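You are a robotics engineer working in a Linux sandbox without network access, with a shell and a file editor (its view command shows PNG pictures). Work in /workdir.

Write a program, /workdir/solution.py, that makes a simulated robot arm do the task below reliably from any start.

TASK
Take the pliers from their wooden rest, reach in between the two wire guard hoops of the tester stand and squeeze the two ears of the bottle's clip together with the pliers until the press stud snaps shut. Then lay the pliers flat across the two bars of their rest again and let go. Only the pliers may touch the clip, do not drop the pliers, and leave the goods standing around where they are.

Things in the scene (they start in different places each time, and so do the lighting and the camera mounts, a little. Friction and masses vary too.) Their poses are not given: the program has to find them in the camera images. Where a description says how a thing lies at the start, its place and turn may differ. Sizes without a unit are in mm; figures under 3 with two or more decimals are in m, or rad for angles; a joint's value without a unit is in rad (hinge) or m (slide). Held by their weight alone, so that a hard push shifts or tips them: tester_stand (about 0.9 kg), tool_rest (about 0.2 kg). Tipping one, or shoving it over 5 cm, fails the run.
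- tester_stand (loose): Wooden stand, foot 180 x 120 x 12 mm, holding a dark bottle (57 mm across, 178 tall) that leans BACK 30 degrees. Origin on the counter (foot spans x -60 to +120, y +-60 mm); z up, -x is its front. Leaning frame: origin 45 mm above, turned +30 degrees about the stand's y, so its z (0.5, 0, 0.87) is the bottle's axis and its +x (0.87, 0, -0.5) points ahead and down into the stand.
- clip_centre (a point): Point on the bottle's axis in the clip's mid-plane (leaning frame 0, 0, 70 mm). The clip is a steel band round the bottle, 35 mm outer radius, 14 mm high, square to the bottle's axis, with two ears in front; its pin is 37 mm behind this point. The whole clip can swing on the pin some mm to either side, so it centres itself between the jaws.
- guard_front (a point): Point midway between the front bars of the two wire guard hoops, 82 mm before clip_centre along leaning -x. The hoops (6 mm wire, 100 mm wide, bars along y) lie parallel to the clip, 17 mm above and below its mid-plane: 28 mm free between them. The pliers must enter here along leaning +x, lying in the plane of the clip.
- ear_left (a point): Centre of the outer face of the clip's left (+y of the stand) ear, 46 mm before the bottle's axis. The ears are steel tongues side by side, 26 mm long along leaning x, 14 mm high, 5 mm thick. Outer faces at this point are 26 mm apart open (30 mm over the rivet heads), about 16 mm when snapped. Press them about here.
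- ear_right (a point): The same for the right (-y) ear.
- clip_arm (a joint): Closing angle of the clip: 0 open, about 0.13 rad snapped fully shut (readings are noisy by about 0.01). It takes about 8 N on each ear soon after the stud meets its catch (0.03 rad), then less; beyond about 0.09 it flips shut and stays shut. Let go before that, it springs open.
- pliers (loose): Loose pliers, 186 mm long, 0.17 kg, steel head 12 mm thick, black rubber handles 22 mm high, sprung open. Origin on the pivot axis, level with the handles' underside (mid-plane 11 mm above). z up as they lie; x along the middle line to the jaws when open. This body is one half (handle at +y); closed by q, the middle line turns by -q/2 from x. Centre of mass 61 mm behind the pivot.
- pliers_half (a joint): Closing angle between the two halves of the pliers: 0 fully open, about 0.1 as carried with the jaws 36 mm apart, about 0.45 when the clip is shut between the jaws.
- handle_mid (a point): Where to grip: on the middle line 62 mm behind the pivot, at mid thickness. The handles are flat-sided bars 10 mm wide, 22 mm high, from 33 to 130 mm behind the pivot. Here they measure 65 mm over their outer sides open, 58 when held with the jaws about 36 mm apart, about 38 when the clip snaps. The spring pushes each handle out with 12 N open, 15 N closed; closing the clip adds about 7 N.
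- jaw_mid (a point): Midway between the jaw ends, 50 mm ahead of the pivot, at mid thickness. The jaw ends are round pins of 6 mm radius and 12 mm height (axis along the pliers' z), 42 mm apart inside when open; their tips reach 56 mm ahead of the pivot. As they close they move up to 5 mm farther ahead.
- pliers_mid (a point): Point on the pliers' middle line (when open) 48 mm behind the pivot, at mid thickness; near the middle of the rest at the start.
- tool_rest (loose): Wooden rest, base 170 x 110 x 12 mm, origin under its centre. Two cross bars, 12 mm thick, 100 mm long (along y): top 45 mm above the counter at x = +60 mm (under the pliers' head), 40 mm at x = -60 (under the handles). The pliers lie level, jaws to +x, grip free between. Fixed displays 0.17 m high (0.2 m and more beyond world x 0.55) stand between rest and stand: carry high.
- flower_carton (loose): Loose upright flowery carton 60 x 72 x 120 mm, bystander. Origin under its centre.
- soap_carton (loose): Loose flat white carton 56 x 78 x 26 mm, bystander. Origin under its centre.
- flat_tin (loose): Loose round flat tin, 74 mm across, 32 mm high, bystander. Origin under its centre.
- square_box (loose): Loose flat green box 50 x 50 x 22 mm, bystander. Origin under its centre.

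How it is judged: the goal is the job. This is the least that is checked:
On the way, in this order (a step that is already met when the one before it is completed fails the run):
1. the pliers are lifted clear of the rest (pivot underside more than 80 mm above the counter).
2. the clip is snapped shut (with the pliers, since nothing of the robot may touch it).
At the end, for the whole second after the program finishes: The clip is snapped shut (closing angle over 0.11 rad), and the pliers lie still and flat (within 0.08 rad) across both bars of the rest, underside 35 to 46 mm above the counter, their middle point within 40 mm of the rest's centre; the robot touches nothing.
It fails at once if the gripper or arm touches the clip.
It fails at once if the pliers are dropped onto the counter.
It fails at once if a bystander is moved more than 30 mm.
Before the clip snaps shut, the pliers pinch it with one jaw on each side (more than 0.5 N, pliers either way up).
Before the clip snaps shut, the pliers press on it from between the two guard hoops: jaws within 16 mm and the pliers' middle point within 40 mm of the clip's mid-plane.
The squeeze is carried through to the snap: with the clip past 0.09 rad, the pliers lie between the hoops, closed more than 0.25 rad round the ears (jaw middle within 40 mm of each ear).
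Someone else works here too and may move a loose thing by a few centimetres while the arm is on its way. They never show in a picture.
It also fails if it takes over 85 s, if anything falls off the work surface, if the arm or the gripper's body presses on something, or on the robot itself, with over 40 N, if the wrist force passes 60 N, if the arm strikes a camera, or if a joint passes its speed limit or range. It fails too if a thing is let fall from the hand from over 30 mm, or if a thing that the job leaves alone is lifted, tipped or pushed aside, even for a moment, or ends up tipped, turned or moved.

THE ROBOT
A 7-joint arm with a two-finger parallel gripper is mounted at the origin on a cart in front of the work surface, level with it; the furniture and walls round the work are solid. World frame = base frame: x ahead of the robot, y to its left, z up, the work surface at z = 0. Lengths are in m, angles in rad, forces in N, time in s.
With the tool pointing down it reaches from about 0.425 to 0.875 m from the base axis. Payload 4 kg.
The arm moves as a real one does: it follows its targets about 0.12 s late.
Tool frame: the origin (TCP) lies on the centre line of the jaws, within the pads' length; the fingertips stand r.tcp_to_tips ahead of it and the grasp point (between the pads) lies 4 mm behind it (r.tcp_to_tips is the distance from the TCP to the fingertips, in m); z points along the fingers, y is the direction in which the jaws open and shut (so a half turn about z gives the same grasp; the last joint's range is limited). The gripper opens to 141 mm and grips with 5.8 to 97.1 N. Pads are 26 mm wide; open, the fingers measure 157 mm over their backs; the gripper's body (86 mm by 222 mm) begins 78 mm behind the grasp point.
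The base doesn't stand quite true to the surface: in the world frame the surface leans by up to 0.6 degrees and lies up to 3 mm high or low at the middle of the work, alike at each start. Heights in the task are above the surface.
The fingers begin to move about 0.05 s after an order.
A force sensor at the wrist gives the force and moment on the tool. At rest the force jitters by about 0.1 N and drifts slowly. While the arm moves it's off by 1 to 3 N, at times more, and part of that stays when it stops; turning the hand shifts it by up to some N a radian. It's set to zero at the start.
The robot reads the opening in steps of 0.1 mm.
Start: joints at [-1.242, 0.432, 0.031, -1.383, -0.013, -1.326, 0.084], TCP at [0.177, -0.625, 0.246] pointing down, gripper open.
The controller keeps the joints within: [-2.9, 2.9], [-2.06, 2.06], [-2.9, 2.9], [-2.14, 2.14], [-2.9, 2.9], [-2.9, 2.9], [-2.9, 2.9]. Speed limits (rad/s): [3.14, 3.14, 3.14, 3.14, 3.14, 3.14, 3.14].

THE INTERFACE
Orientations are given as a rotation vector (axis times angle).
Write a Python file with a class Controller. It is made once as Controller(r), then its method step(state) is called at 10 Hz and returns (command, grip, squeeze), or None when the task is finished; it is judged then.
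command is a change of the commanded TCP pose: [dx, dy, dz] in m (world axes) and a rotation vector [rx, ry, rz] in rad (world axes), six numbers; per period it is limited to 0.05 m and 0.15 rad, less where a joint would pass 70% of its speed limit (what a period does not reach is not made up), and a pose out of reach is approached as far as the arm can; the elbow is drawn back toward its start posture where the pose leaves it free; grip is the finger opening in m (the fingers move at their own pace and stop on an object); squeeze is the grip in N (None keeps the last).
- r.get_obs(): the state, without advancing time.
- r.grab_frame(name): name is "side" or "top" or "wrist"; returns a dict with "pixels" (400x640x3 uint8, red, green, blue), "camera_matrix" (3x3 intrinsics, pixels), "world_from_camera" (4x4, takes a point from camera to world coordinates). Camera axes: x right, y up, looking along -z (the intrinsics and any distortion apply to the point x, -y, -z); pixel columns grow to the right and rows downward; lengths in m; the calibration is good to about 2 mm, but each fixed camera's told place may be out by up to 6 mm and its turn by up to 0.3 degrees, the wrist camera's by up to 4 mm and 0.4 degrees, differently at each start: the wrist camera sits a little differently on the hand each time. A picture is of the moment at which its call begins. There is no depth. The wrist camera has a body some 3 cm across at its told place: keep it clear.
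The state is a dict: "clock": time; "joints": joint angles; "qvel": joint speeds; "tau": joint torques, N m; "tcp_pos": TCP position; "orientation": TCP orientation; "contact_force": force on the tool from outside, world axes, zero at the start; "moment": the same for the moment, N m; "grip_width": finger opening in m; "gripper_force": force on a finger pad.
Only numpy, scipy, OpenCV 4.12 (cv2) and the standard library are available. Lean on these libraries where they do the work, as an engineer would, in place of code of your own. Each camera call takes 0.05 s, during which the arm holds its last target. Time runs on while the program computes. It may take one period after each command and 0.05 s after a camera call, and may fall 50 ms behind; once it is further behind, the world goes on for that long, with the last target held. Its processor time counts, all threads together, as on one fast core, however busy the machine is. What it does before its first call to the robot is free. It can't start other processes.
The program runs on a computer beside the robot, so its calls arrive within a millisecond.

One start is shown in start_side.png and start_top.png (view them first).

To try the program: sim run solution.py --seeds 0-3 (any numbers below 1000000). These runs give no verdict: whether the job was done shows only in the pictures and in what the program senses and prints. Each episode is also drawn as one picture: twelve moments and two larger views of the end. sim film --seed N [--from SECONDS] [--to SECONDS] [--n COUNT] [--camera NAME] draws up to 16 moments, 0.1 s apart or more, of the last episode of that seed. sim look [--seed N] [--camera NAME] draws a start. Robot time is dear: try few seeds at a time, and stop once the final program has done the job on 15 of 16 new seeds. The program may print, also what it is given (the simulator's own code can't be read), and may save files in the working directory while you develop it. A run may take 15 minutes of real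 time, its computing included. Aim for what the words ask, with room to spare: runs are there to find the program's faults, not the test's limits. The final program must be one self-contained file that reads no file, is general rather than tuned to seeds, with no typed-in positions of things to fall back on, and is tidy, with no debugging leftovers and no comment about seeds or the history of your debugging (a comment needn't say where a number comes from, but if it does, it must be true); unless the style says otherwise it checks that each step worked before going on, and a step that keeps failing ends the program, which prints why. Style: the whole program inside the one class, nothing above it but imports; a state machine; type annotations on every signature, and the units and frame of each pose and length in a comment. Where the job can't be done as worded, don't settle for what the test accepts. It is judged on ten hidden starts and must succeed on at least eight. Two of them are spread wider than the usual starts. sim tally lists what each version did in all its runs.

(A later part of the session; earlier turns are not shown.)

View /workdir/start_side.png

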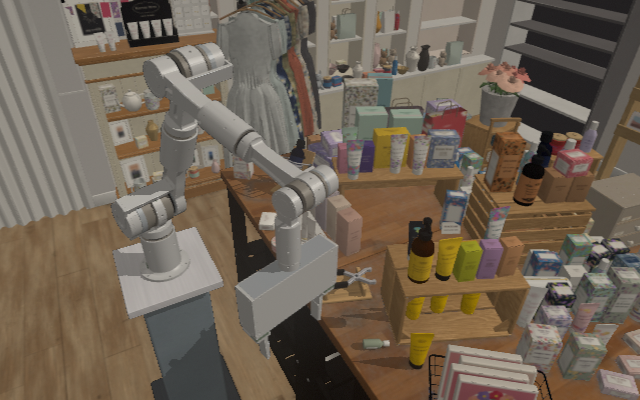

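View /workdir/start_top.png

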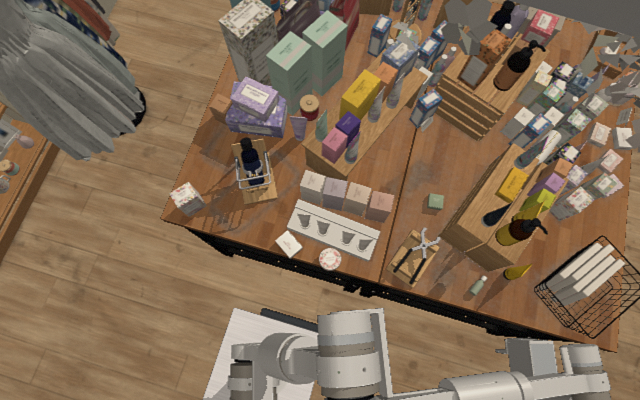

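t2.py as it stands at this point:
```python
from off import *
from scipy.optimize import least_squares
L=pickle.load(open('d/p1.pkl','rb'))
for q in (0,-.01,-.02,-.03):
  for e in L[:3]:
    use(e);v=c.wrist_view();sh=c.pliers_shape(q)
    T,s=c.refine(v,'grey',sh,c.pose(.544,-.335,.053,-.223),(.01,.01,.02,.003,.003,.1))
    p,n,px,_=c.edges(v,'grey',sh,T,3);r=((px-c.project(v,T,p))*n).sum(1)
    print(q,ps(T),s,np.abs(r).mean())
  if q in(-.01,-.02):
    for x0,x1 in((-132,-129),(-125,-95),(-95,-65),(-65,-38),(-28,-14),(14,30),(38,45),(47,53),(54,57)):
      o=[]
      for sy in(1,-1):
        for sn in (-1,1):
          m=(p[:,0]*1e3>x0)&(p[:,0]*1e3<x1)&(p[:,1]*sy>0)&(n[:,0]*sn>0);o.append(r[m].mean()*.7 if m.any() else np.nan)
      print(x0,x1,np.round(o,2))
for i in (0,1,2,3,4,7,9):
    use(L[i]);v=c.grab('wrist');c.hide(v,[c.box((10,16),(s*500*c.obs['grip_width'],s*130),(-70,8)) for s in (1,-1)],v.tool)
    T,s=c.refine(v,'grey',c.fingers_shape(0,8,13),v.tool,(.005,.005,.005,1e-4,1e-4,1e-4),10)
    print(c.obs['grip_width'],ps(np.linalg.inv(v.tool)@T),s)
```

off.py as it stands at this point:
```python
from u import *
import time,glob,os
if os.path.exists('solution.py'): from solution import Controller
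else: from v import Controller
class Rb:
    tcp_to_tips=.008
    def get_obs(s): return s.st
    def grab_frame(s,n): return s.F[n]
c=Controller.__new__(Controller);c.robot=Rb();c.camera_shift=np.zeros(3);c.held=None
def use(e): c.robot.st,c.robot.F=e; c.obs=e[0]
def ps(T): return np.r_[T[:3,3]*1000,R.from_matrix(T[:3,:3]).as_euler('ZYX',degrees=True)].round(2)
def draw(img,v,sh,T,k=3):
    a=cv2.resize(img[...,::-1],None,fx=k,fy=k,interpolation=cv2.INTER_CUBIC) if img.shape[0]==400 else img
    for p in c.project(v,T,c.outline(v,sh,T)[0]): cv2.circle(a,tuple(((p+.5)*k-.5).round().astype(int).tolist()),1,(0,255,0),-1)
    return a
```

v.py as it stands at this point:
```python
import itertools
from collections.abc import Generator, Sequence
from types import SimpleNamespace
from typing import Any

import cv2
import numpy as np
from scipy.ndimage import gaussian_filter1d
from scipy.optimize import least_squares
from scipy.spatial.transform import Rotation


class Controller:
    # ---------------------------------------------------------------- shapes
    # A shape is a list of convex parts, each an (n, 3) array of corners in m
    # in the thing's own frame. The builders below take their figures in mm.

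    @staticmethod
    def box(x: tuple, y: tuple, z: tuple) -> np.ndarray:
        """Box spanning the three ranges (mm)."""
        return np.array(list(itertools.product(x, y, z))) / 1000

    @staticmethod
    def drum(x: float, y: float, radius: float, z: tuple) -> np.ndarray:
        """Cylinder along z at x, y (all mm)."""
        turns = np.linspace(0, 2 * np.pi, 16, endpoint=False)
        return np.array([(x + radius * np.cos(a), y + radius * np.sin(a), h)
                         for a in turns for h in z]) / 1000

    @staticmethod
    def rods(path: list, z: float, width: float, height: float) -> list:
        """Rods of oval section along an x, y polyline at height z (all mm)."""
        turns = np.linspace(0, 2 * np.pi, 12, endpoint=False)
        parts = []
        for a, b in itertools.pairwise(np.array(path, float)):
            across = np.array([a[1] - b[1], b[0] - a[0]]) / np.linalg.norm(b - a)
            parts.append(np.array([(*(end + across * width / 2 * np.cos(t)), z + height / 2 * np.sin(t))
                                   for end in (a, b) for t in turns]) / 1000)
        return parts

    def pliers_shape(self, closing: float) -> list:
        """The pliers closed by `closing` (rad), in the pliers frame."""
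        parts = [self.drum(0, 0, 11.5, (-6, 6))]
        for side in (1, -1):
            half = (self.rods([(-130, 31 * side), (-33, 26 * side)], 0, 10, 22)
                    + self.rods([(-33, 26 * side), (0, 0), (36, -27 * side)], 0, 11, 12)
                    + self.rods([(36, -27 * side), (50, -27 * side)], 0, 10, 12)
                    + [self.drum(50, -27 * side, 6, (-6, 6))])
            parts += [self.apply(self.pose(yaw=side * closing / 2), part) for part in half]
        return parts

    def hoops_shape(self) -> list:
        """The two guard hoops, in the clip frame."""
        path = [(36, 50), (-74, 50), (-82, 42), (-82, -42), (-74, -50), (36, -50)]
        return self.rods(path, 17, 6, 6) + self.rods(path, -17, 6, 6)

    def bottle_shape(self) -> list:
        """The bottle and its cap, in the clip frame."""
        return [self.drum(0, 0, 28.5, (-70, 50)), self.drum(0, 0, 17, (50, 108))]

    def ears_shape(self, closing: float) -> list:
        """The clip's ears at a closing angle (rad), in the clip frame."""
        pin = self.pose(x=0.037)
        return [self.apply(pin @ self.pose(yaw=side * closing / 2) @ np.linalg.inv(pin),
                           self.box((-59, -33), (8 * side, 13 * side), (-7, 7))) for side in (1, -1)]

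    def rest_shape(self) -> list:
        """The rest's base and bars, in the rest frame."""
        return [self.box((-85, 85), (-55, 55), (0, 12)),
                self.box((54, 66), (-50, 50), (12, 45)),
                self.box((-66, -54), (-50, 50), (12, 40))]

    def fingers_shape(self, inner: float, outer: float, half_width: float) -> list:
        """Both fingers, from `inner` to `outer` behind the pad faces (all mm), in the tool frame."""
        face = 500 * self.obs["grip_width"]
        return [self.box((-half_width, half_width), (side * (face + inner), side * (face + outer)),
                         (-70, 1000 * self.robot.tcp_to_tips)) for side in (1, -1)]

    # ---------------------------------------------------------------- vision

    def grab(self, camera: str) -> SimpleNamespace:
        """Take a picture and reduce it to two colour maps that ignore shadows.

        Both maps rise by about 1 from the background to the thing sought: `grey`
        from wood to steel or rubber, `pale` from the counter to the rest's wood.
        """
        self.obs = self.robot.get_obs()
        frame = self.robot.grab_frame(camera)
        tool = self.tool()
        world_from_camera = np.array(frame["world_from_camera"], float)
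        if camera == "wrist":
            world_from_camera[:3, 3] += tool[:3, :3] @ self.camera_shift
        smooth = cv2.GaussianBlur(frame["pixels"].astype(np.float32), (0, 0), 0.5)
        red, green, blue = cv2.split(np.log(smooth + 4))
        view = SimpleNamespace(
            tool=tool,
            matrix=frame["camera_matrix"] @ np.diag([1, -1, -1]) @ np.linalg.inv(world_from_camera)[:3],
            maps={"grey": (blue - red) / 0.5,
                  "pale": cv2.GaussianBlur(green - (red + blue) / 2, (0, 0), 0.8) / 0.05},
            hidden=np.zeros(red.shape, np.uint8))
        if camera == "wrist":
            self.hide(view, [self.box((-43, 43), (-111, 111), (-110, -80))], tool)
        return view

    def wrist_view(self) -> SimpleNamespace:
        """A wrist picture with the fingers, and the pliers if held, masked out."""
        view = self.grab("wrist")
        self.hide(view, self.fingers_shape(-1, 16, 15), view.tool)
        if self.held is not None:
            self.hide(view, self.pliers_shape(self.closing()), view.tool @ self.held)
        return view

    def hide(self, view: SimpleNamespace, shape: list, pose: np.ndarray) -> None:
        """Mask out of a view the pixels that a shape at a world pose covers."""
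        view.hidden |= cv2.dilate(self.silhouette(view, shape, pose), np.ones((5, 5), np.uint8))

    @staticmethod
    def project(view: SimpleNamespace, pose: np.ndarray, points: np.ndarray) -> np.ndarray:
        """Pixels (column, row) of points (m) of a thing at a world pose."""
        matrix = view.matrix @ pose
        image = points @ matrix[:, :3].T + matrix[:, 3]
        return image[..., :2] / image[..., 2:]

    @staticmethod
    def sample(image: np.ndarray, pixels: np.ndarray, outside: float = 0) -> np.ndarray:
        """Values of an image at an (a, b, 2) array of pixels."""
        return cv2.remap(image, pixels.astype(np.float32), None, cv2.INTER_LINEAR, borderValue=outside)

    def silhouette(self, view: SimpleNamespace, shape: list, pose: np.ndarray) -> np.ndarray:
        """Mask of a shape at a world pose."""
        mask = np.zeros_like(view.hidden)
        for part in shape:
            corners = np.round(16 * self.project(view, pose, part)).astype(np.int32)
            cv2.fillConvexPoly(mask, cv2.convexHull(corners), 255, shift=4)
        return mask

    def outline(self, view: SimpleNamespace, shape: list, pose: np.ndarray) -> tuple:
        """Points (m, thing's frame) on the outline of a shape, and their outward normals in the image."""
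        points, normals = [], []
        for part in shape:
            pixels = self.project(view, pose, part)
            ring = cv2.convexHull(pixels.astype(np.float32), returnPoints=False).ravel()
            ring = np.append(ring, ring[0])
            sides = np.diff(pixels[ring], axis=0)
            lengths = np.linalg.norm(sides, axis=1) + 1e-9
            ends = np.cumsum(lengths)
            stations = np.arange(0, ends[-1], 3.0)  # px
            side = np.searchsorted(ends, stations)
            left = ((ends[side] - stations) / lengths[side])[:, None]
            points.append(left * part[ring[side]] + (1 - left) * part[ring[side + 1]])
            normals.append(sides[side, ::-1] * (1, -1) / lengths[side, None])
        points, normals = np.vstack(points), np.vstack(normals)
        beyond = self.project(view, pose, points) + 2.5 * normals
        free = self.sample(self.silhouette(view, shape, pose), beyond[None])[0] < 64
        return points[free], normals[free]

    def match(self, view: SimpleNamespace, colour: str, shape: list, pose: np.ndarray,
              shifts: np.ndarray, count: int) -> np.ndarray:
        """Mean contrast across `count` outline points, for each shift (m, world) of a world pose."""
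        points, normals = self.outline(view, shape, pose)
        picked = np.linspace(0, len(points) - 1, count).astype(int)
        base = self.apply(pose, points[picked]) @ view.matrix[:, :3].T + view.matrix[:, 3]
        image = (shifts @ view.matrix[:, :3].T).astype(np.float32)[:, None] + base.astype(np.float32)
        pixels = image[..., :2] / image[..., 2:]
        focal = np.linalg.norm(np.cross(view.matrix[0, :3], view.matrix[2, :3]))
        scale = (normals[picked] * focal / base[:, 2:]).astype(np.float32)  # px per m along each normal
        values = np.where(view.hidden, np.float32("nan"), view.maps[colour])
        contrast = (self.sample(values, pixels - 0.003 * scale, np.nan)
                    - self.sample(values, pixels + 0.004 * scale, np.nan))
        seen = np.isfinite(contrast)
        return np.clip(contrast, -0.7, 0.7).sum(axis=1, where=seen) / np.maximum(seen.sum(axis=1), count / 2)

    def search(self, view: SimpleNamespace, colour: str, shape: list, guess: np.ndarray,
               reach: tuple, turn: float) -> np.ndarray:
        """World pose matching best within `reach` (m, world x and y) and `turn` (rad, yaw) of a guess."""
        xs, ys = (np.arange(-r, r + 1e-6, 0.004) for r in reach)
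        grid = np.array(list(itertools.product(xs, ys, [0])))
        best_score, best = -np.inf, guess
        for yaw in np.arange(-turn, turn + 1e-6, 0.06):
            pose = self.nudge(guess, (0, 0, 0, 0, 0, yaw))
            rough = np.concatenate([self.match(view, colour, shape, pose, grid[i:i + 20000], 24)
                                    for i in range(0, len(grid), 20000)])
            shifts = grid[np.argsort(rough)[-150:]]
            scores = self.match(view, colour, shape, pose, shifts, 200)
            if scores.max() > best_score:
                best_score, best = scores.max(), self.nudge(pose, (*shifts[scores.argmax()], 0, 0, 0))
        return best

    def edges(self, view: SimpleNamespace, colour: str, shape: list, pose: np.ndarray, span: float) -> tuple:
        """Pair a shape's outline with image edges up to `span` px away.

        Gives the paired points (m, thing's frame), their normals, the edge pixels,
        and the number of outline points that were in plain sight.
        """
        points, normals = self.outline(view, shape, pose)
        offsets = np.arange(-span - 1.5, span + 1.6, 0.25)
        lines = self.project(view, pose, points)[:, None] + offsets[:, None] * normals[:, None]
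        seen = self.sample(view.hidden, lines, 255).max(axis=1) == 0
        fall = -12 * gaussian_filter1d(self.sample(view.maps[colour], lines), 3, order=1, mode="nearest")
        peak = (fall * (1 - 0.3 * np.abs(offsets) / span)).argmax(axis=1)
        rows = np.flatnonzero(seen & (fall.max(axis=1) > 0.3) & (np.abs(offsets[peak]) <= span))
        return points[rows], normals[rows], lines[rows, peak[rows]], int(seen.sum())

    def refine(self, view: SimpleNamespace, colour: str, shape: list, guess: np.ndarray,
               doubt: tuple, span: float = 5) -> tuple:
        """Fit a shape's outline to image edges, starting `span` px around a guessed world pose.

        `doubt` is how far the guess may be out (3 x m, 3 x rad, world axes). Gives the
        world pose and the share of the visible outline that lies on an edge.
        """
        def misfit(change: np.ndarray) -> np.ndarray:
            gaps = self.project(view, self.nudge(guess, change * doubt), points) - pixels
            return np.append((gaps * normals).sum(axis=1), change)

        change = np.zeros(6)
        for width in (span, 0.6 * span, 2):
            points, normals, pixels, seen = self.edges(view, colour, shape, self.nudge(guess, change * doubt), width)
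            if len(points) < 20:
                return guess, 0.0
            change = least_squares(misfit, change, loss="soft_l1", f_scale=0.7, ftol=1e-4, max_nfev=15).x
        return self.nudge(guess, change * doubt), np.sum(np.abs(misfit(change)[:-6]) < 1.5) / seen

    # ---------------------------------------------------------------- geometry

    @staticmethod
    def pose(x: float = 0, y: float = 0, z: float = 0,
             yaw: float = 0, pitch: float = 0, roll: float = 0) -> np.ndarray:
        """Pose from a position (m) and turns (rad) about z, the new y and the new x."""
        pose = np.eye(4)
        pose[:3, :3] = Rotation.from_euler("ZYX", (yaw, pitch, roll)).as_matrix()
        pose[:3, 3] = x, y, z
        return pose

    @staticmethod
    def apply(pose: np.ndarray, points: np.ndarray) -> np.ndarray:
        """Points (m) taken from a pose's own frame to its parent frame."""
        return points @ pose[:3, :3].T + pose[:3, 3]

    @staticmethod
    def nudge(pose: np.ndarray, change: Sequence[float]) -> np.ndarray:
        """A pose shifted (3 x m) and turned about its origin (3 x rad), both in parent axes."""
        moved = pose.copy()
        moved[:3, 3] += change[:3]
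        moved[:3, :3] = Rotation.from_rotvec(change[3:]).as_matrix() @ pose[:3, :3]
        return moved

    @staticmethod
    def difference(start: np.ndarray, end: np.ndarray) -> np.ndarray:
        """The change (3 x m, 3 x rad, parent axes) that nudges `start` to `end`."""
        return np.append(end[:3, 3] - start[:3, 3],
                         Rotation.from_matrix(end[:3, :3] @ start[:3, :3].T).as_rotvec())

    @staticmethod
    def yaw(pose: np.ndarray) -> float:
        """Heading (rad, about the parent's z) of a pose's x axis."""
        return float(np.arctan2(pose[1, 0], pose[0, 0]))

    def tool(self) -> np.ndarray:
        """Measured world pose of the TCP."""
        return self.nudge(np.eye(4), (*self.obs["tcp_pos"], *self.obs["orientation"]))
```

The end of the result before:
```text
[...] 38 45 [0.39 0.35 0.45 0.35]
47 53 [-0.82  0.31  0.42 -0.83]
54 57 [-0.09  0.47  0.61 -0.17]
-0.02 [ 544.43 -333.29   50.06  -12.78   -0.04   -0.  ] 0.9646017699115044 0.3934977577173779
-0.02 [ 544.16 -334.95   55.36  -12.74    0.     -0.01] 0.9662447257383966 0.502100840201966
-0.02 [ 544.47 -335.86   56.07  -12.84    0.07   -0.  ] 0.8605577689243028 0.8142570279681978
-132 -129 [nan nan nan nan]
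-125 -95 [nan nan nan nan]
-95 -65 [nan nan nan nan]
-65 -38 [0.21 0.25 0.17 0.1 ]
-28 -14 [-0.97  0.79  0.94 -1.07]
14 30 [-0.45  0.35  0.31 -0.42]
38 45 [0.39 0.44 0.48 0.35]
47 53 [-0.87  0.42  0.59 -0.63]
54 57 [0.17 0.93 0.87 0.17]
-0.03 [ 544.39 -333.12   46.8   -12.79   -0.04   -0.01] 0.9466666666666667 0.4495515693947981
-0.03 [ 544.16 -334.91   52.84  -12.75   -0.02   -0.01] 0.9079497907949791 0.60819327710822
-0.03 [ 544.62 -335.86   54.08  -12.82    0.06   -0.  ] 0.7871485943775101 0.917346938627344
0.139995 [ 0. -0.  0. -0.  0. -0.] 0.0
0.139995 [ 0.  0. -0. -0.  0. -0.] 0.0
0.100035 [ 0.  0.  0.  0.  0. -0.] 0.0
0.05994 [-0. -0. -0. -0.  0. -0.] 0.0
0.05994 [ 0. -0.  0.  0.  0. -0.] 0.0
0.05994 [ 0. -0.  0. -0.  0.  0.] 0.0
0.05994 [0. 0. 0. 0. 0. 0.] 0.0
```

```bash
cd /workdir; python3 - <<'E'
s=open('vision.txt').read()
s=s.replace("self.hide(view, [self.box((-43, 43), (-111, 111), (-110, -80))], tool)","view.hidden[self.HAND_ROW:] = 255")
open('vision.txt','w').write(s)
E
(cat head.txt; echo "    HAND_ROW=298"; cat vision.txt) > v.py; python3 t2.py | tail -7
cat > t3.py <<'E'
from off import *
from scipy.optimize import least_squares
L=pickle.load(open('d/p1.pkl','rb'))
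def shape(d):
    hy1,hy0,sx,sy,ex,ey,jy,w1,w2,w3,hub,hw,q,he=d
    parts=[c.drum(0,0,hub,(-6,6))]
    for s in(1,-1):
        h=c.rods([(he,hy1*s),(-33,hy0*s)],0,hw,22)+c.rods([(sx,sy*s),(0,0)],0,w1,12)+c.rods([(0,0),(ex,-ey*s)],0,w2,12)+c.rods([(ex,-ey*s),(50,-jy*s)],0,w3,12)+[c.drum(50,-27*s,6,(-6,6))]
        parts+=[c.apply(c.pose(yaw=s*q/200),p) for p in h]
    return parts
d0=np.array([31,26,-33,26,36,27,27,11,11,10,11.5,10,0,-130]);x=np.r_[np.zeros(6),d0];G=c.pose(.544,-.335,.053,-.223)
V=[]
for e in L[:3]: use(e);V.append(c.wrist_view())
def sd(v,sh,T,px):
    o=[]
    for p in sh:
        h=cv2.convexHull(c.project(v,T,p).astype('f4'),returnPoints=False).ravel();P=c.project(v,T,p)[h];e=np.roll(P,-1,0)-P;n=e[:,::-1]*(1,-1)/np.linalg.norm(e,axis=1)[:,None]
        o.append(((px[:,None]-P)*n).sum(2).max(1))
    return np.min(o,0)
x=np.r_[x,np.zeros(4)]
def Tk(x,k): return c.nudge(G,(x[:6]+np.r_[np.r_[x[-4:],0,0][2*k:2*k+2],0,0,0,0])/1000)
for it in range(3):
    PX=[c.edges(v,'grey',shape(x[6:-4]),Tk(x,k),3.5)[2] for k,v in enumerate(V)]
    f=lambda x:np.r_[np.concatenate([sd(v,shape(x[6:-4]),Tk(x,k),PX[k]) for k,v in enumerate(V)]),(x[6:-4]-d0)*.2,x[3:5]/5]
    x=least_squares(f,x,loss='soft_l1',f_scale=.4,diff_step=None,max_nfev=25).x;print(ps(Tk(x,2)),x[6:].round(2),np.abs(f(x)).mean())
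E
python3 t3.py
```

```text
0.139995 [-0.8   0.37 -1.06 -0.   -0.    0.  ] 0.5208333333333334
0.139995 [-1.28  0.56 -0.91 -0.    0.    0.  ] 0.86
0.100035 [-1.43  0.56 -0.76 -0.    0.    0.  ] 1.0
0.05994 [-0. -0. -0. -0.  0. -0.] 0.0
0.05994 [ 0. -0.  0.  0.  0. -0.] 0.0
0.05994 [ 0. -0.  0. -0.  0.  0.] 0.0
0.05994 [0. 0. 0. 0. 0. 0.] 0.0
[ 544.58 -335.81   57.09  -12.82    0.05    0.02] [  32.1    26.39  -32.35   24.3    36.65   27.45   27.65   11.07   11.09   10.61   11.66   10.11    1.02 -125.74   -0.64    2.28   -0.27    0.78] 0.21912468304606686
[ 544.64 -335.84   56.88  -12.82    0.01    0.03] [  32.08   26.42  -32.42   24.17   36.66   27.46   27.71   11.08   11.11   10.61   11.67   10.12    0.88 -125.9    -0.66    2.36   -0.25    0.82] 0.17998102805209612
[ 544.67 -335.86   56.71  -12.83    0.01    0.03] [  32.05   26.42  -32.43   24.09   36.62   27.45   27.73   11.08   11.12   10.6    11.68   10.13    0.78 -126.06   -0.65    2.38   -0.26    0.83] 0.16152705704775916
```

```bash
cd /workdir; python3 - <<'E'
s=open('vision.txt').read()
s=s.replace("""[(-130, 31 * side), (-33, 26 * side)]""","[(-126, 31.5 * side), (-33, 26.2 * side)]").replace("[(-33, 26 * side), (0, 0), (36, -27 * side)]","[(-32.5, 24 * side), (0, 0), (36.5, -27.2 * side)]").replace("[(36, -27 * side), (50, -27 * side)], 0, 10,","[(36.5, -27.2 * side), (50, -27.4 * side)], 0, 10.5,")
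open('vision.txt','w').write(s)
E
cat > ctl.txt <<'E'
    """Snap the tester bottle's clip shut with the pliers and lay them back on their rest.

    A state machine: each state is a generator that yields one arm command per
    period, checks its own result and returns the name of the next state.

    Poses are 4x4 matrices. Lengths are in m and angles in rad unless marked mm.
    Frames, besides the world and the tool:
      pliers: origin on the pivot at mid thickness, x along the middle line to the jaws, z up.
      clip:   origin at the clip's centre, z along the bottle, x ahead and down into the stand.
      rest:   origin on the counter under its centre, x to the bar for the head, z up.
    """

    LEAN = np.pi / 6         # rad, pitch of the clip frame in the world
    CLIP_HEIGHT = 0.1056     # m, clip frame above the counter
    PLIERS_HEIGHT = 0.051    # m, pliers frame above the counter when on the rest
    PIVOT_ON_REST = 0.048    # m, rest x of the pivot when the pliers lie centred
    HANDLE_MID = 0.062       # m, from the pivot back along pliers x to the grasp
    GRASP_DEPTH = 0.006      # m, TCP below the pliers' mid-plane
    PIVOT_AT_GUARD = -0.152  # m, clip x of the pivot with the jaws just outside the hoops
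    PIVOT_IN_GUARD = -0.124  # m, clip x of the pivot with the jaws just short of the ears
    PIVOT_AT_EARS = -0.098   # m, clip x of the pivot with the jaws beside the ears' centres
    JAW_ADVANCE = 0.007      # m, along tool x, how far the jaws move out in the squeeze
    CARRY_HEIGHT = 0.32      # m, world z of the pliers frame over the displays
    HOVER = 0.075            # m, world z, above the pliers' place on the rest
    SIDE_VIEW = 0.10         # m, along a thing's y, to see it past the held pliers
    OPEN_WIDTH = 0.095       # m, finger opening clear of the handles
    CARRY_WIDTH = 0.058      # m, finger opening with the handles parallel
    SQUEEZE_WIDTH = 0.032    # m, finger opening ordered, past that of the shut clip
    GRIP_FORCE = 40.0        # N
    BUMP_FORCE = 6.0         # N, change of wrist force that stops a guarded move
    HAND_ROW = 285           # px, the hand fills the wrist picture below this row
    MIN_FIT = 0.6            # share of a visible outline that must lie on image edges
    MAX_FAILURES = 4         # of one state, before the program ends
    # How far a guessed pose may be out: 3 x m, 3 x rad, world axes.
    DOUBT_FLAT = (0.01, 0.01, 1e-5, 1e-5, 1e-5, 0.1)
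    DOUBT_UPRIGHT = (0.01, 0.01, 0.004, 1e-4, 1e-4, 0.1)
    DOUBT_HELD = (0.005, 0.005, 0.002, 0.002, 0.002, 0.03)

    def __init__(self, r: Any) -> None:
        cv2.setNumThreads(1)
        self.robot = r
        self.obs = r.get_obs()
        self.target = self.tool()              # world pose wanted of the TCP
        self.trim = np.zeros(6)                # 3 x m, 3 x rad, world: added to the target against sag
        self.width = self.OPEN_WIDTH           # m, finger opening ordered
        self.camera_shift = np.zeros(3)        # m, tool axes: wrist camera's true minus told place
        self.pliers: np.ndarray | None = None  # world pose of the pliers on the rest
        self.clip: np.ndarray | None = None    # world pose
        self.rest: np.ndarray | None = None    # world pose
        self.held: np.ndarray | None = None    # pose of the pliers in the tool frame while gripped
        self.failures: Counter = Counter()
        self.states = {state.__name__: state for state in (
            self.survey, self.calibrate, self.reach_pliers, self.pick_up, self.reach_stand, self.enter,
            self.squeeze, self.withdraw, self.reach_rest, self.lay_down, self.let_go)}
        self.state: str | None = "survey"
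        self.running = self.survey()

    def step(self, state: dict) -> tuple | None:
        """Run the current state for one period."""
        self.obs = state
        while self.state is not None:
            try:
                return next(self.running), self.width, self.GRIP_FORCE
            except StopIteration as finished:
                self.state = finished.value
                if self.state is not None:
                    self.running = self.states[self.state]()
        return None

    def failed(self, why: str, recovery: str | None) -> str | None:
        """Count a failure of the current state; give the state to recover in, or None to end."""
        self.failures[self.state] += 1
        if recovery is None or self.failures[self.state] >= self.MAX_FAILURES:
            print(f"Stopped in {self.state}: {why}.")
            return None
        print(f"{self.state}: {why}; trying again.")
        return recovery

    # ---------------------------------------------------------------- states

    def survey(self) -> Generator:
        """Find the pliers and the stand in the top picture, anywhere in reach on the counter."""
        yield from self.wait(1)
        view = self.grab("top")
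        self.pliers = self.scan(view, self.pliers_shape(0), self.PLIERS_HEIGHT, 0)
        self.clip = self.scan(view, self.hoops_shape() + self.bottle_shape(), self.CLIP_HEIGHT, self.LEAN)
        if self.pliers is None or self.clip is None:
            return self.failed("the top camera does not show both the pliers and the stand", "survey")
        return "calibrate"

    def calibrate(self) -> Generator:
        """Correct the wrist camera's told place from where it sees the pads' edges."""
        yield from self.wait(3)
        view = self.grab("wrist")
        self.hide(view, [self.box((16, 30), (side * 500 * self.width, side * 130), (-70, 8))
                         for side in (1, -1)], view.tool)
        seen, fit = self.refine(view, "grey", self.fingers_shape(0, 8, 13), view.tool,
                                (0.004, 0.004, 0.004, 1e-5, 1e-5, 1e-5), span=12)
        shift = view.tool[:3, :3].T @ (view.tool[:3, 3] - seen[:3, 3])
        if fit < self.MIN_FIT or np.linalg.norm(shift) > 0.01:
            return self.failed("the wrist camera does not show the fingers where they should be", "calibrate")
        self.camera_shift = shift
        yield from self.move(self.at_height(self.target, self.CARRY_HEIGHT), 0.25)
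        yield from self.move(self.tool_for(self.at_height(self.pliers, self.CARRY_HEIGHT)), 0.25)
        return "reach_pliers"

    def reach_pliers(self) -> Generator:
        """Come down round the handles in stages, finding the pliers anew at each."""
        if not self.find_pliers():
            yield from self.move(self.at_height(self.target, self.CARRY_HEIGHT), 0.2)
            return self.failed("the pliers are not in sight", "reach_pliers")
        for rise in (0.17, 0.04, 0):  # m, world z above the pliers
            aim = self.pliers
            goal = self.tool_for(aim @ self.pose(z=rise))
            yield from self.move(self.at_height(goal, self.target[2, 3]), 0.1)
            free = yield from self.move(goal, 0.1 if rise else 0.05, self.BUMP_FORCE)
            if free:
                yield from self.settle()
            if not (free and self.find_pliers() and (rise or self.agree(aim, self.pliers, 0.003))):
                yield from self.move(self.nudge(self.target, (0, 0, 0.1, 0, 0, 0)), 0.15)
                return self.failed("the way down is blocked or the pliers have moved", "reach_pliers")
        return "pick_up"

    def pick_up(self) -> Generator:
        """Grip the handles against their spring and lift the pliers off the rest."""
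        self.rest = self.pliers @ self.pose(x=-self.PIVOT_ON_REST, z=-self.PLIERS_HEIGHT)
        yield from self.fingers(0.07, 4)
        yield from self.fingers(self.CARRY_WIDTH, 8)
        yield from self.wait(3)
        if not self.gripping():
            yield from self.fingers(self.OPEN_WIDTH, 8)
            yield from self.move(self.nudge(self.target, (0, 0, 0.1, 0, 0, 0)), 0.1)
            return self.failed("the fingers did not close on the handles", "reach_pliers")
        self.held = np.linalg.inv(self.tool()) @ self.pliers
        yield from self.move(self.nudge(self.target, (0, 0, self.HOVER, 0, 0, 0)), 0.07)
        yield from self.wait(3)
        if not self.find_held():
            return self.failed("the pliers did not come up square in the hand", None)
        yield from self.move(self.at_height(self.target, self.CARRY_HEIGHT), 0.17)
        return "reach_stand"

    def reach_stand(self) -> Generator:
        """Carry the pliers high to the stand, find it from beside and again from close above."""
        level = self.pose(*self.clip[:2, 3], self.CARRY_HEIGHT, self.yaw(self.clip))
        yield from self.move(self.tool_for(level @ self.pose(x=-0.04, y=-self.SIDE_VIEW)), 0.22)
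        yield from self.wait(4)
        if not self.find_clip(self.DOUBT_UPRIGHT):
            return self.failed("the stand is not in sight", "reach_stand")
        return "enter"

    def enter(self) -> Generator:
        """Pass the jaws between the hoops and round the ears, checking on the stand on the way."""
        yield from self.move(self.tool_for(self.clip @ self.pose(x=-0.12, z=0.09, pitch=-0.3)), 0.13)
        yield from self.wait(4)
        if not self.find_clip(self.DOUBT_UPRIGHT):
            return self.failed("the hoops are not in sight", "reach_stand")
        yield from self.move(self.at_clip(self.PIVOT_AT_GUARD - 0.005, 0.05), 0.1)
        for pivot, speed in ((self.PIVOT_AT_GUARD, 0.05), (self.PIVOT_IN_GUARD, 0.025), (self.PIVOT_AT_EARS, 0.02)):
            aim = self.clip
            free = yield from self.move(self.at_clip(pivot), speed, self.BUMP_FORCE / 2)
            if free:
                yield from self.settle()
            if not (free and self.find_clip(self.DOUBT_FLAT) and self.agree(aim, self.clip, 0.004)):
                self.clip = aim
                yield from self.back_out()
                return self.failed("the way in is blocked or the stand has moved", "reach_stand")
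        return "squeeze"

    def squeeze(self) -> Generator:
        """Close the pliers on the ears, open them again and see that the clip stays shut."""
        start = self.target
        yield from self.glide(start @ self.pose(x=-self.JAW_ADVANCE), self.SQUEEZE_WIDTH, 22)
        yield from self.wait(6)
        yield from self.glide(start, self.CARRY_WIDTH, 15)
        yield from self.wait(3)
        if not self.clip_is_shut():
            yield from self.back_out()
            self.find_held()
            return self.failed("the clip is still open", "enter")
        return "withdraw"

    def withdraw(self) -> Generator:
        """Draw the pliers out of the hoops and up to carrying height."""
        yield from self.back_out()
        if not self.find_held():
            return self.failed("the pliers are no longer square in the hand", None)
        pliers = self.target @ self.held
        yield from self.move(self.tool_for(self.pose(*pliers[:2, 3], self.CARRY_HEIGHT, self.yaw(pliers))), 0.15)
        return "reach_rest"

    def reach_rest(self) -> Generator:
        """Carry the pliers high to the rest, find it and bring them down to hover over it."""
        beside = self.at_height(self.on_rest(0) @ self.pose(y=self.SIDE_VIEW), self.CARRY_HEIGHT)
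        yield from self.move(self.tool_for(beside), 0.22)
        yield from self.wait(4)
        if not self.find_rest():
            return self.failed("the rest is not in sight", "reach_rest")
        yield from self.move(self.tool_for(self.at_height(self.on_rest(0), self.CARRY_HEIGHT)), 0.15)
        yield from self.move(self.tool_for(self.on_rest(self.HOVER)), 0.13, self.BUMP_FORCE)
        return "lay_down"

    def lay_down(self) -> Generator:
        """Lower the pliers, checking on the rest on the way, until the bars bear them."""
        yield from self.wait(3)
        if not (self.find_held() and self.find_rest()):
            yield from self.move(self.at_height(self.target, self.CARRY_HEIGHT), 0.17)
            return self.failed("the rest or the held pliers are not in sight", "reach_rest")
        aim = self.rest
        yield from self.move(self.tool_for(self.on_rest(self.HOVER)), 0.1)
        free = yield from self.move(self.tool_for(self.on_rest(0.012)), 0.06, self.BUMP_FORCE)
        if free:
            yield from self.settle()
        if free and self.find_rest() and self.agree(aim, self.rest, 0.006):
            free = yield from self.move(self.tool_for(self.on_rest(-0.012)), 0.007, self.BUMP_FORCE / 2)
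            if not free and self.agree(self.tool() @ self.held, self.on_rest(0), 0.01):
                return "let_go"
        yield from self.move(self.nudge(self.target, (0, 0, self.HOVER, 0, 0, 0)), 0.1)
        return self.failed("the rest has moved or the pliers did not come down on its bars", "lay_down")

    def let_go(self) -> Generator:
        """Let the handles spring open gently, rise clear and see how the pliers lie."""
        self.pliers, self.held = self.on_rest(0), None
        yield from self.fingers(0.07, 12)
        yield from self.fingers(self.OPEN_WIDTH, 4)
        yield from self.wait(2)
        yield from self.move(self.nudge(self.target, (0, 0, 0.15, 0, 0, 0)), 0.1)
        yield from self.wait(4)
        if not (self.find_pliers() and self.agree(self.pliers, self.on_rest(0), 0.015)):
            return self.failed("the pliers do not lie squarely on the rest", None)
        print("Done: the clip is shut and the pliers are back on their rest.")
        return None

    # ---------------------------------------------------------------- motion

    def tool_for(self, pliers: np.ndarray) -> np.ndarray:
        """World pose of the TCP that holds, or is to grip, the pliers at a world pose."""
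        if self.held is None:
            return pliers @ self.pose(x=-self.HANDLE_MID, z=-self.GRASP_DEPTH, roll=np.pi)
        return pliers @ np.linalg.inv(self.held)

    def at_clip(self, x: float, z: float = 0) -> np.ndarray:
        """World pose of the TCP with the pliers parallel to the clip, pivot at x, z (m, clip frame)."""
        return self.tool_for(self.clip @ self.pose(x=x, z=z))

    def on_rest(self, rise: float) -> np.ndarray:
        """World pose of the pliers `rise` (m, rest z) above their place on the rest."""
        return self.rest @ self.pose(x=self.PIVOT_ON_REST, z=self.PLIERS_HEIGHT + rise)

    def at_height(self, pose: np.ndarray, z: float) -> np.ndarray:
        """A world pose moved straight up or down to world z (m)."""
        return self.nudge(pose, (0, 0, z - pose[2, 3], 0, 0, 0))

    def back_out(self) -> Generator:
        """Pull the pliers straight back until they are outside the hoops, then raise them."""
        pivot = (np.linalg.inv(self.clip) @ self.target @ self.held)[0, 3]  # m, clip x
        yield from self.move(self.target @ self.pose(x=self.PIVOT_AT_GUARD - 0.01 - pivot), 0.035)
        yield from self.move(self.target @ self.pose(z=-0.05), 0.08)
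        yield from self.wait(2)

    def wait(self, periods: int) -> Generator:
        """Hold the target."""
        for _ in range(periods):
            yield np.zeros(6)

    def fingers(self, width: float, periods: int) -> Generator:
        """Bring the finger opening smoothly to `width` (m)."""
        yield from self.glide(self.target, width, periods)

    def move(self, goal: np.ndarray, speed: float, force: float = np.inf) -> Generator:
        """Take the TCP straight to a world pose at a mean speed (m/s); False if `force` (N) stopped it."""
        change = self.difference(self.target, goal)
        distance, angle = np.linalg.norm(change[:3]), np.linalg.norm(change[3:])
        seconds = max(distance / speed, angle / 0.5, 2 * np.sqrt(distance))
        return (yield from self.glide(goal, self.width, int(10 * seconds) + 1, force))

    def glide(self, goal: np.ndarray, width: float, periods: int, force: float = np.inf) -> Generator:
        """Ease the TCP to a world pose and the fingers to `width` (m); False if `force` (N) stopped it."""
        start, start_width, start_force = self.target, self.width, np.array(self.obs["contact_force"])
        change = self.difference(start, goal)
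        for share in (1 - np.cos(np.linspace(0, np.pi, periods + 1)[1:])) / 2:
            if np.linalg.norm(self.obs["contact_force"] - start_force) > force:
                yield self.aim_at(self.tool())
                return False
            self.width = start_width + share * (width - start_width)
            yield self.aim_at(self.nudge(start, share * change))
        return True

    def aim_at(self, pose: np.ndarray) -> np.ndarray:
        """Make a world pose the TCP's target; gives the command for that."""
        command, self.target = self.difference(self.target, pose), pose
        return command

    def settle(self) -> Generator:
        """Trim out what sag and joint friction leave between the TCP and its target."""
        limit = np.repeat((0.01, 0.03), 3)  # m, rad
        yield from self.wait(2)
        for _ in range(12):
            error = self.difference(self.tool(), self.target)
            if np.linalg.norm(error[:3]) < 0.0006 and np.linalg.norm(error[3:]) < 0.004:
                break
            command = np.clip(self.trim + 0.4 * error, -limit, limit) - self.trim
            self.trim += command
            yield command

    # ---------------------------------------------------------------- sensing

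    def gripping(self) -> bool:
        """Whether the handles' spring bears on the pads at the carrying width."""
        return self.obs["gripper_force"] > 4 and abs(self.obs["grip_width"] - self.CARRY_WIDTH) < 0.004

    def closing(self) -> float:
        """Closing angle (rad) of the held pliers, near the carrying width."""
        return (0.065 - self.obs["grip_width"]) / self.HANDLE_MID

    def agree(self, first: np.ndarray, second: np.ndarray, tolerance: float) -> bool:
        """Whether two poses lie within `tolerance` (m), a turn counting as its sweep at 0.1 m."""
        return np.linalg.norm(self.difference(first, second) * np.repeat((1, 0.1), 3)) < tolerance

    def scan(self, view: SimpleNamespace, shape: list, height: float, pitch: float) -> np.ndarray | None:
        """World pose of a shape of known world z (m) and pitch (rad), sought over the arm's reach."""
        found = [self.search(view, "grey", shape, self.pose(0.6, y, height, pitch=pitch), (0.22, 0.15), 1.1)
                 for y in (-0.45, -0.15, 0.15, 0.45)]  # m, world: four strips, each seen at its own slant
        best = max(found, key=lambda pose: self.match(view, "grey", shape, pose, np.zeros((1, 3)), 200)[0])
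        pose, fit = self.refine(view, "grey", shape, best, self.DOUBT_FLAT, span=2.5)
        return pose if fit > self.MIN_FIT else None

    def locate(self, colour: str, shape: list, guess: np.ndarray, doubt: tuple, clutter: Sequence = ()) -> tuple:
        """Seek a shape near a world pose with the wrist camera, ignoring the parts in `clutter`.

        Gives whether it was found, and its world pose (the guess if it was not).
        """
        view = self.wrist_view()
        pose = self.search(view, colour, shape, guess, (0.072, 0.072), 0.36)
        self.hide(view, clutter, pose)
        pose, fit = self.refine(view, colour, shape, pose, doubt, span=6)
        return (True, pose) if fit > self.MIN_FIT else (False, guess)

    def find_pliers(self) -> bool:
        """Update the world pose of the lying pliers."""
        found, self.pliers = self.locate("grey", self.pliers_shape(0), self.pliers, self.DOUBT_UPRIGHT)
        return found

    def find_clip(self, doubt: tuple) -> bool:
        """Update the world pose of the clip frame from the hoops."""
        found, self.clip = self.locate("grey", self.hoops_shape(), self.clip, doubt, self.bottle_shape())
        return found

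    def find_rest(self) -> bool:
        """Update the world pose of the rest; its height is known from the pliers that lay on it."""
        found, self.rest = self.locate("pale", self.rest_shape(), self.rest, self.DOUBT_FLAT)
        return found

    def find_held(self) -> bool:
        """Update the pose of the pliers in the tool frame."""
        view = self.grab("wrist")
        self.hide(view, self.fingers_shape(-1, 16, 15), view.tool)
        pose, fit = self.refine(view, "grey", self.pliers_shape(self.closing()), view.tool @ self.held,
                                self.DOUBT_HELD, span=12)
        if fit < self.MIN_FIT or not self.gripping():
            return False
        self.held = np.linalg.inv(view.tool) @ pose
        return True

    def clip_is_shut(self) -> bool:
        """Whether the ears, seen between the open jaws, look more shut than open."""
        view = self.wrist_view()
        swings = np.outer(np.arange(-0.008, 0.0081, 0.0005), self.clip[:3, 1])  # m, world
        shut, open_ = (self.match(view, "grey", self.ears_shape(angle), self.clip, swings, 100).max()
                       for angle in (0.13, 0))
        return shut > max(open_, 0.25)

E
sed -i 's/^from collections.abc/from collections import Counter\nfrom collections.abc/' head.txt
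cat head.txt ctl.txt vision.txt > solution.py
cat > dbg.txt <<'E'

import pickle
Base=Controller
def ps(T): return np.r_[T[:3,3]*1000,Rotation.from_matrix(T[:3,:3]).as_euler('ZYX',degrees=True)].round(1)
class Rec:
    def __init__(s,r): s.r=r;s.tcp_to_tips=r.tcp_to_tips;s.L=[]
    def get_obs(s): s.o=s.r.get_obs();return s.o
    def grab_frame(s,n): f=s.r.grab_frame(n);s.L.append((s.o,{n:f}));return f
class Controller(Base):
    def __init__(s,r):
        np.set_printoptions(precision=3,suppress=True,linewidth=200);s.tr=[];s.fits=[];super().__init__(Rec(r))
    def refine(s,v,col,sh,g,d,span=5):
        T,q=super().refine(v,col,sh,g,d,span);n={11:'pliers',10:'hoops',12:'stand',3:'rest',2:'fing'}[len(sh)]
        rel=n=='fing' or (n=='pliers' and s.held is not None)
        s.fits.append((len(s.robot.L)-1,n,T,q,s.held,s.camera_shift,s.state,g))
        print('%5.1f'%s.obs['clock'],len(s.robot.L)-1,s.state,'held' if rel and n!='fing' else n,ps(np.linalg.inv(v.tool)@T if rel else T),'%.2f'%q,'err',(s.difference(s.target,v.tool)*1000).round(1));return T,q
    def match(s,v,c,sh,p,sf,n):
        m=super().match(v,c,sh,p,sf,n)
        if len(sh)==2: print('ears %.2f'%m.max(),m.argmax())
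        return m
    def step(s,st):
        s.tr.append((st,s.state,s.target,s.width));o=super().step(st)
        if o is None:
            k=int(s.robot.L[0][1]['top']['pixels'].sum());print('id',k,'minwidth',min(t[0]['grip_width'] for t in s.tr));pickle.dump((s.robot.L,s.tr,s.fits),open(f'd/r_{k}.pkl','wb'))
        return o
E
cat solution.py dbg.txt > dev.py; sim run dev.py --seeds 0
```

```text
seed 0: ran (45.04 s, 3.29 s of it while the program computed)
  peaks (forces smoothed over 0.04 s; joint_speed as a share of its limit): {'wrist_N': 3.16, 'joint_speed': 0.18}
  printed:
      0.1 0 survey pliers [ 550.9 -337.7   51.   -13.2   -0.    -0. ] 0.98 err [-0. -0.  0. -0.  0.  0.]
      0.1 0 survey stand [611.4 306.7 105.6  11.1  30.   -0. ] 0.91 err [-0. -0.  0. -0.  0.  0.]
      3.7 1 calibrate fing [-1.3  0.5 -0.8 -0.  -0.   0. ] 0.97 err [-0. -0.  0. -0.  0.  0.]
      6.6 2 reach_pliers pliers [ 545.8 -333.5   56.7  -12.8    0.    -0. ] 0.99 err [-1.  -2.1  2.4 -2.3 -3.6 -3.9]
      9.2 3 reach_pliers pliers [ 546.1 -334.4   56.4  -12.8    0.     0. ] 1.00 err [ 4.3  6.9  0.1  2.6  0.1 13.8]
     11.1 4 reach_pliers pliers [ 546.4 -335.7   55.7  -12.9    0.     0. ] 0.98 err [ 0.3  0.5  0.1  0.  -0.1  0.9]
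     12.3 5 reach_pliers pliers [ 546.4 -336.1   55.3  -12.9    0.     0. ] 0.96 err [ 0.2  0.2  0.1 -0.  -0.1  0.5]
     15.3 6 pick_up held [  64.9    0.4   -4.9    0.4    0.1 -180. ] 0.90 err [ 0.1  0.4 -0.2  0.4  0.2  0.4]
     19.3 7 reach_stand hoops [603.9 308.1 106.9  12.1  30.    0. ] 0.98 err [ 1.  -1.9  0.  -1.3 -0.6 -3.3]
     20.8 8 enter hoops [604.8 308.2 106.6  12.1  30.    0. ] 0.99 err [ 1.2 -1.3  0.2  0.2 -0.4 -3.4]
     23.0 9 enter hoops [546.2 303.9 106.6  17.3  30.    0. ] 0.11 err [-0.1  0.5 -0.   0.6  0.3  0.7]
    enter: the way in is blocked or the stand has moved; trying again.
     25.8 10 reach_stand hoops [604.  308.2 106.9  12.2  30.    0. ] 0.98 err [-1.1  2.3 -0.1 -1.6  0.1  4.7]
     27.2 11 enter hoops [604.7 308.4 106.4  12.2  30.    0. ] 0.97 err [-0.7  1.7  0.2  0.1 -0.3  3.1]
     29.7 12 enter hoops [556.7 300.4 106.4   8.7  30.    0. ] 0.00 err [-0.3  0.5  0.1  0.1 -0.3  1.1]
    enter: the way in is blocked or the stand has moved; trying again.
     32.4 13 reach_stand hoops [604.  308.2 107.   12.2  30.    0. ] 0.99 err [ 0.6 -1.2 -0.3  0.4  1.1 -2.5]
     33.9 14 enter hoops [604.8 308.3 106.8  12.1  30.    0. ] 0.97 err [ 0.7 -1.1  0.1  0.7  0.2 -2.6]
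     36.2 15 enter hoops [548.7 378.1 106.8  -8.1  30.    0. ] 0.11 err [ 0.2 -0.4 -0.  -0.1  0.  -0.9]
    enter: the way in is blocked or the stand has moved; trying again.
     39.0 16 reach_stand hoops [604.  308.1 107.1  12.2  30.    0. ] 0.98 err [-0.4  1.2 -0.3  0.   0.9  2.1]
     40.4 17 enter hoops [604.8 308.3 106.7  12.2  30.    0. ] 0.96 err [ 0.3 -0.3  0.1  0.4 -0.  -0.9]
     42.5 18 enter hoops [546.3 304.  106.7  17.4  30.    0. ] 0.11 err [-0.1  0.1  0.   0.   0.1  0.3]
    Stopped in enter: the way in is blocked or the stand has moved.
    id 89456635 minwidth 0.058320000000000004
seed 0 drawn, picture: /workdir/pics/film_31_0.png
1 run
```

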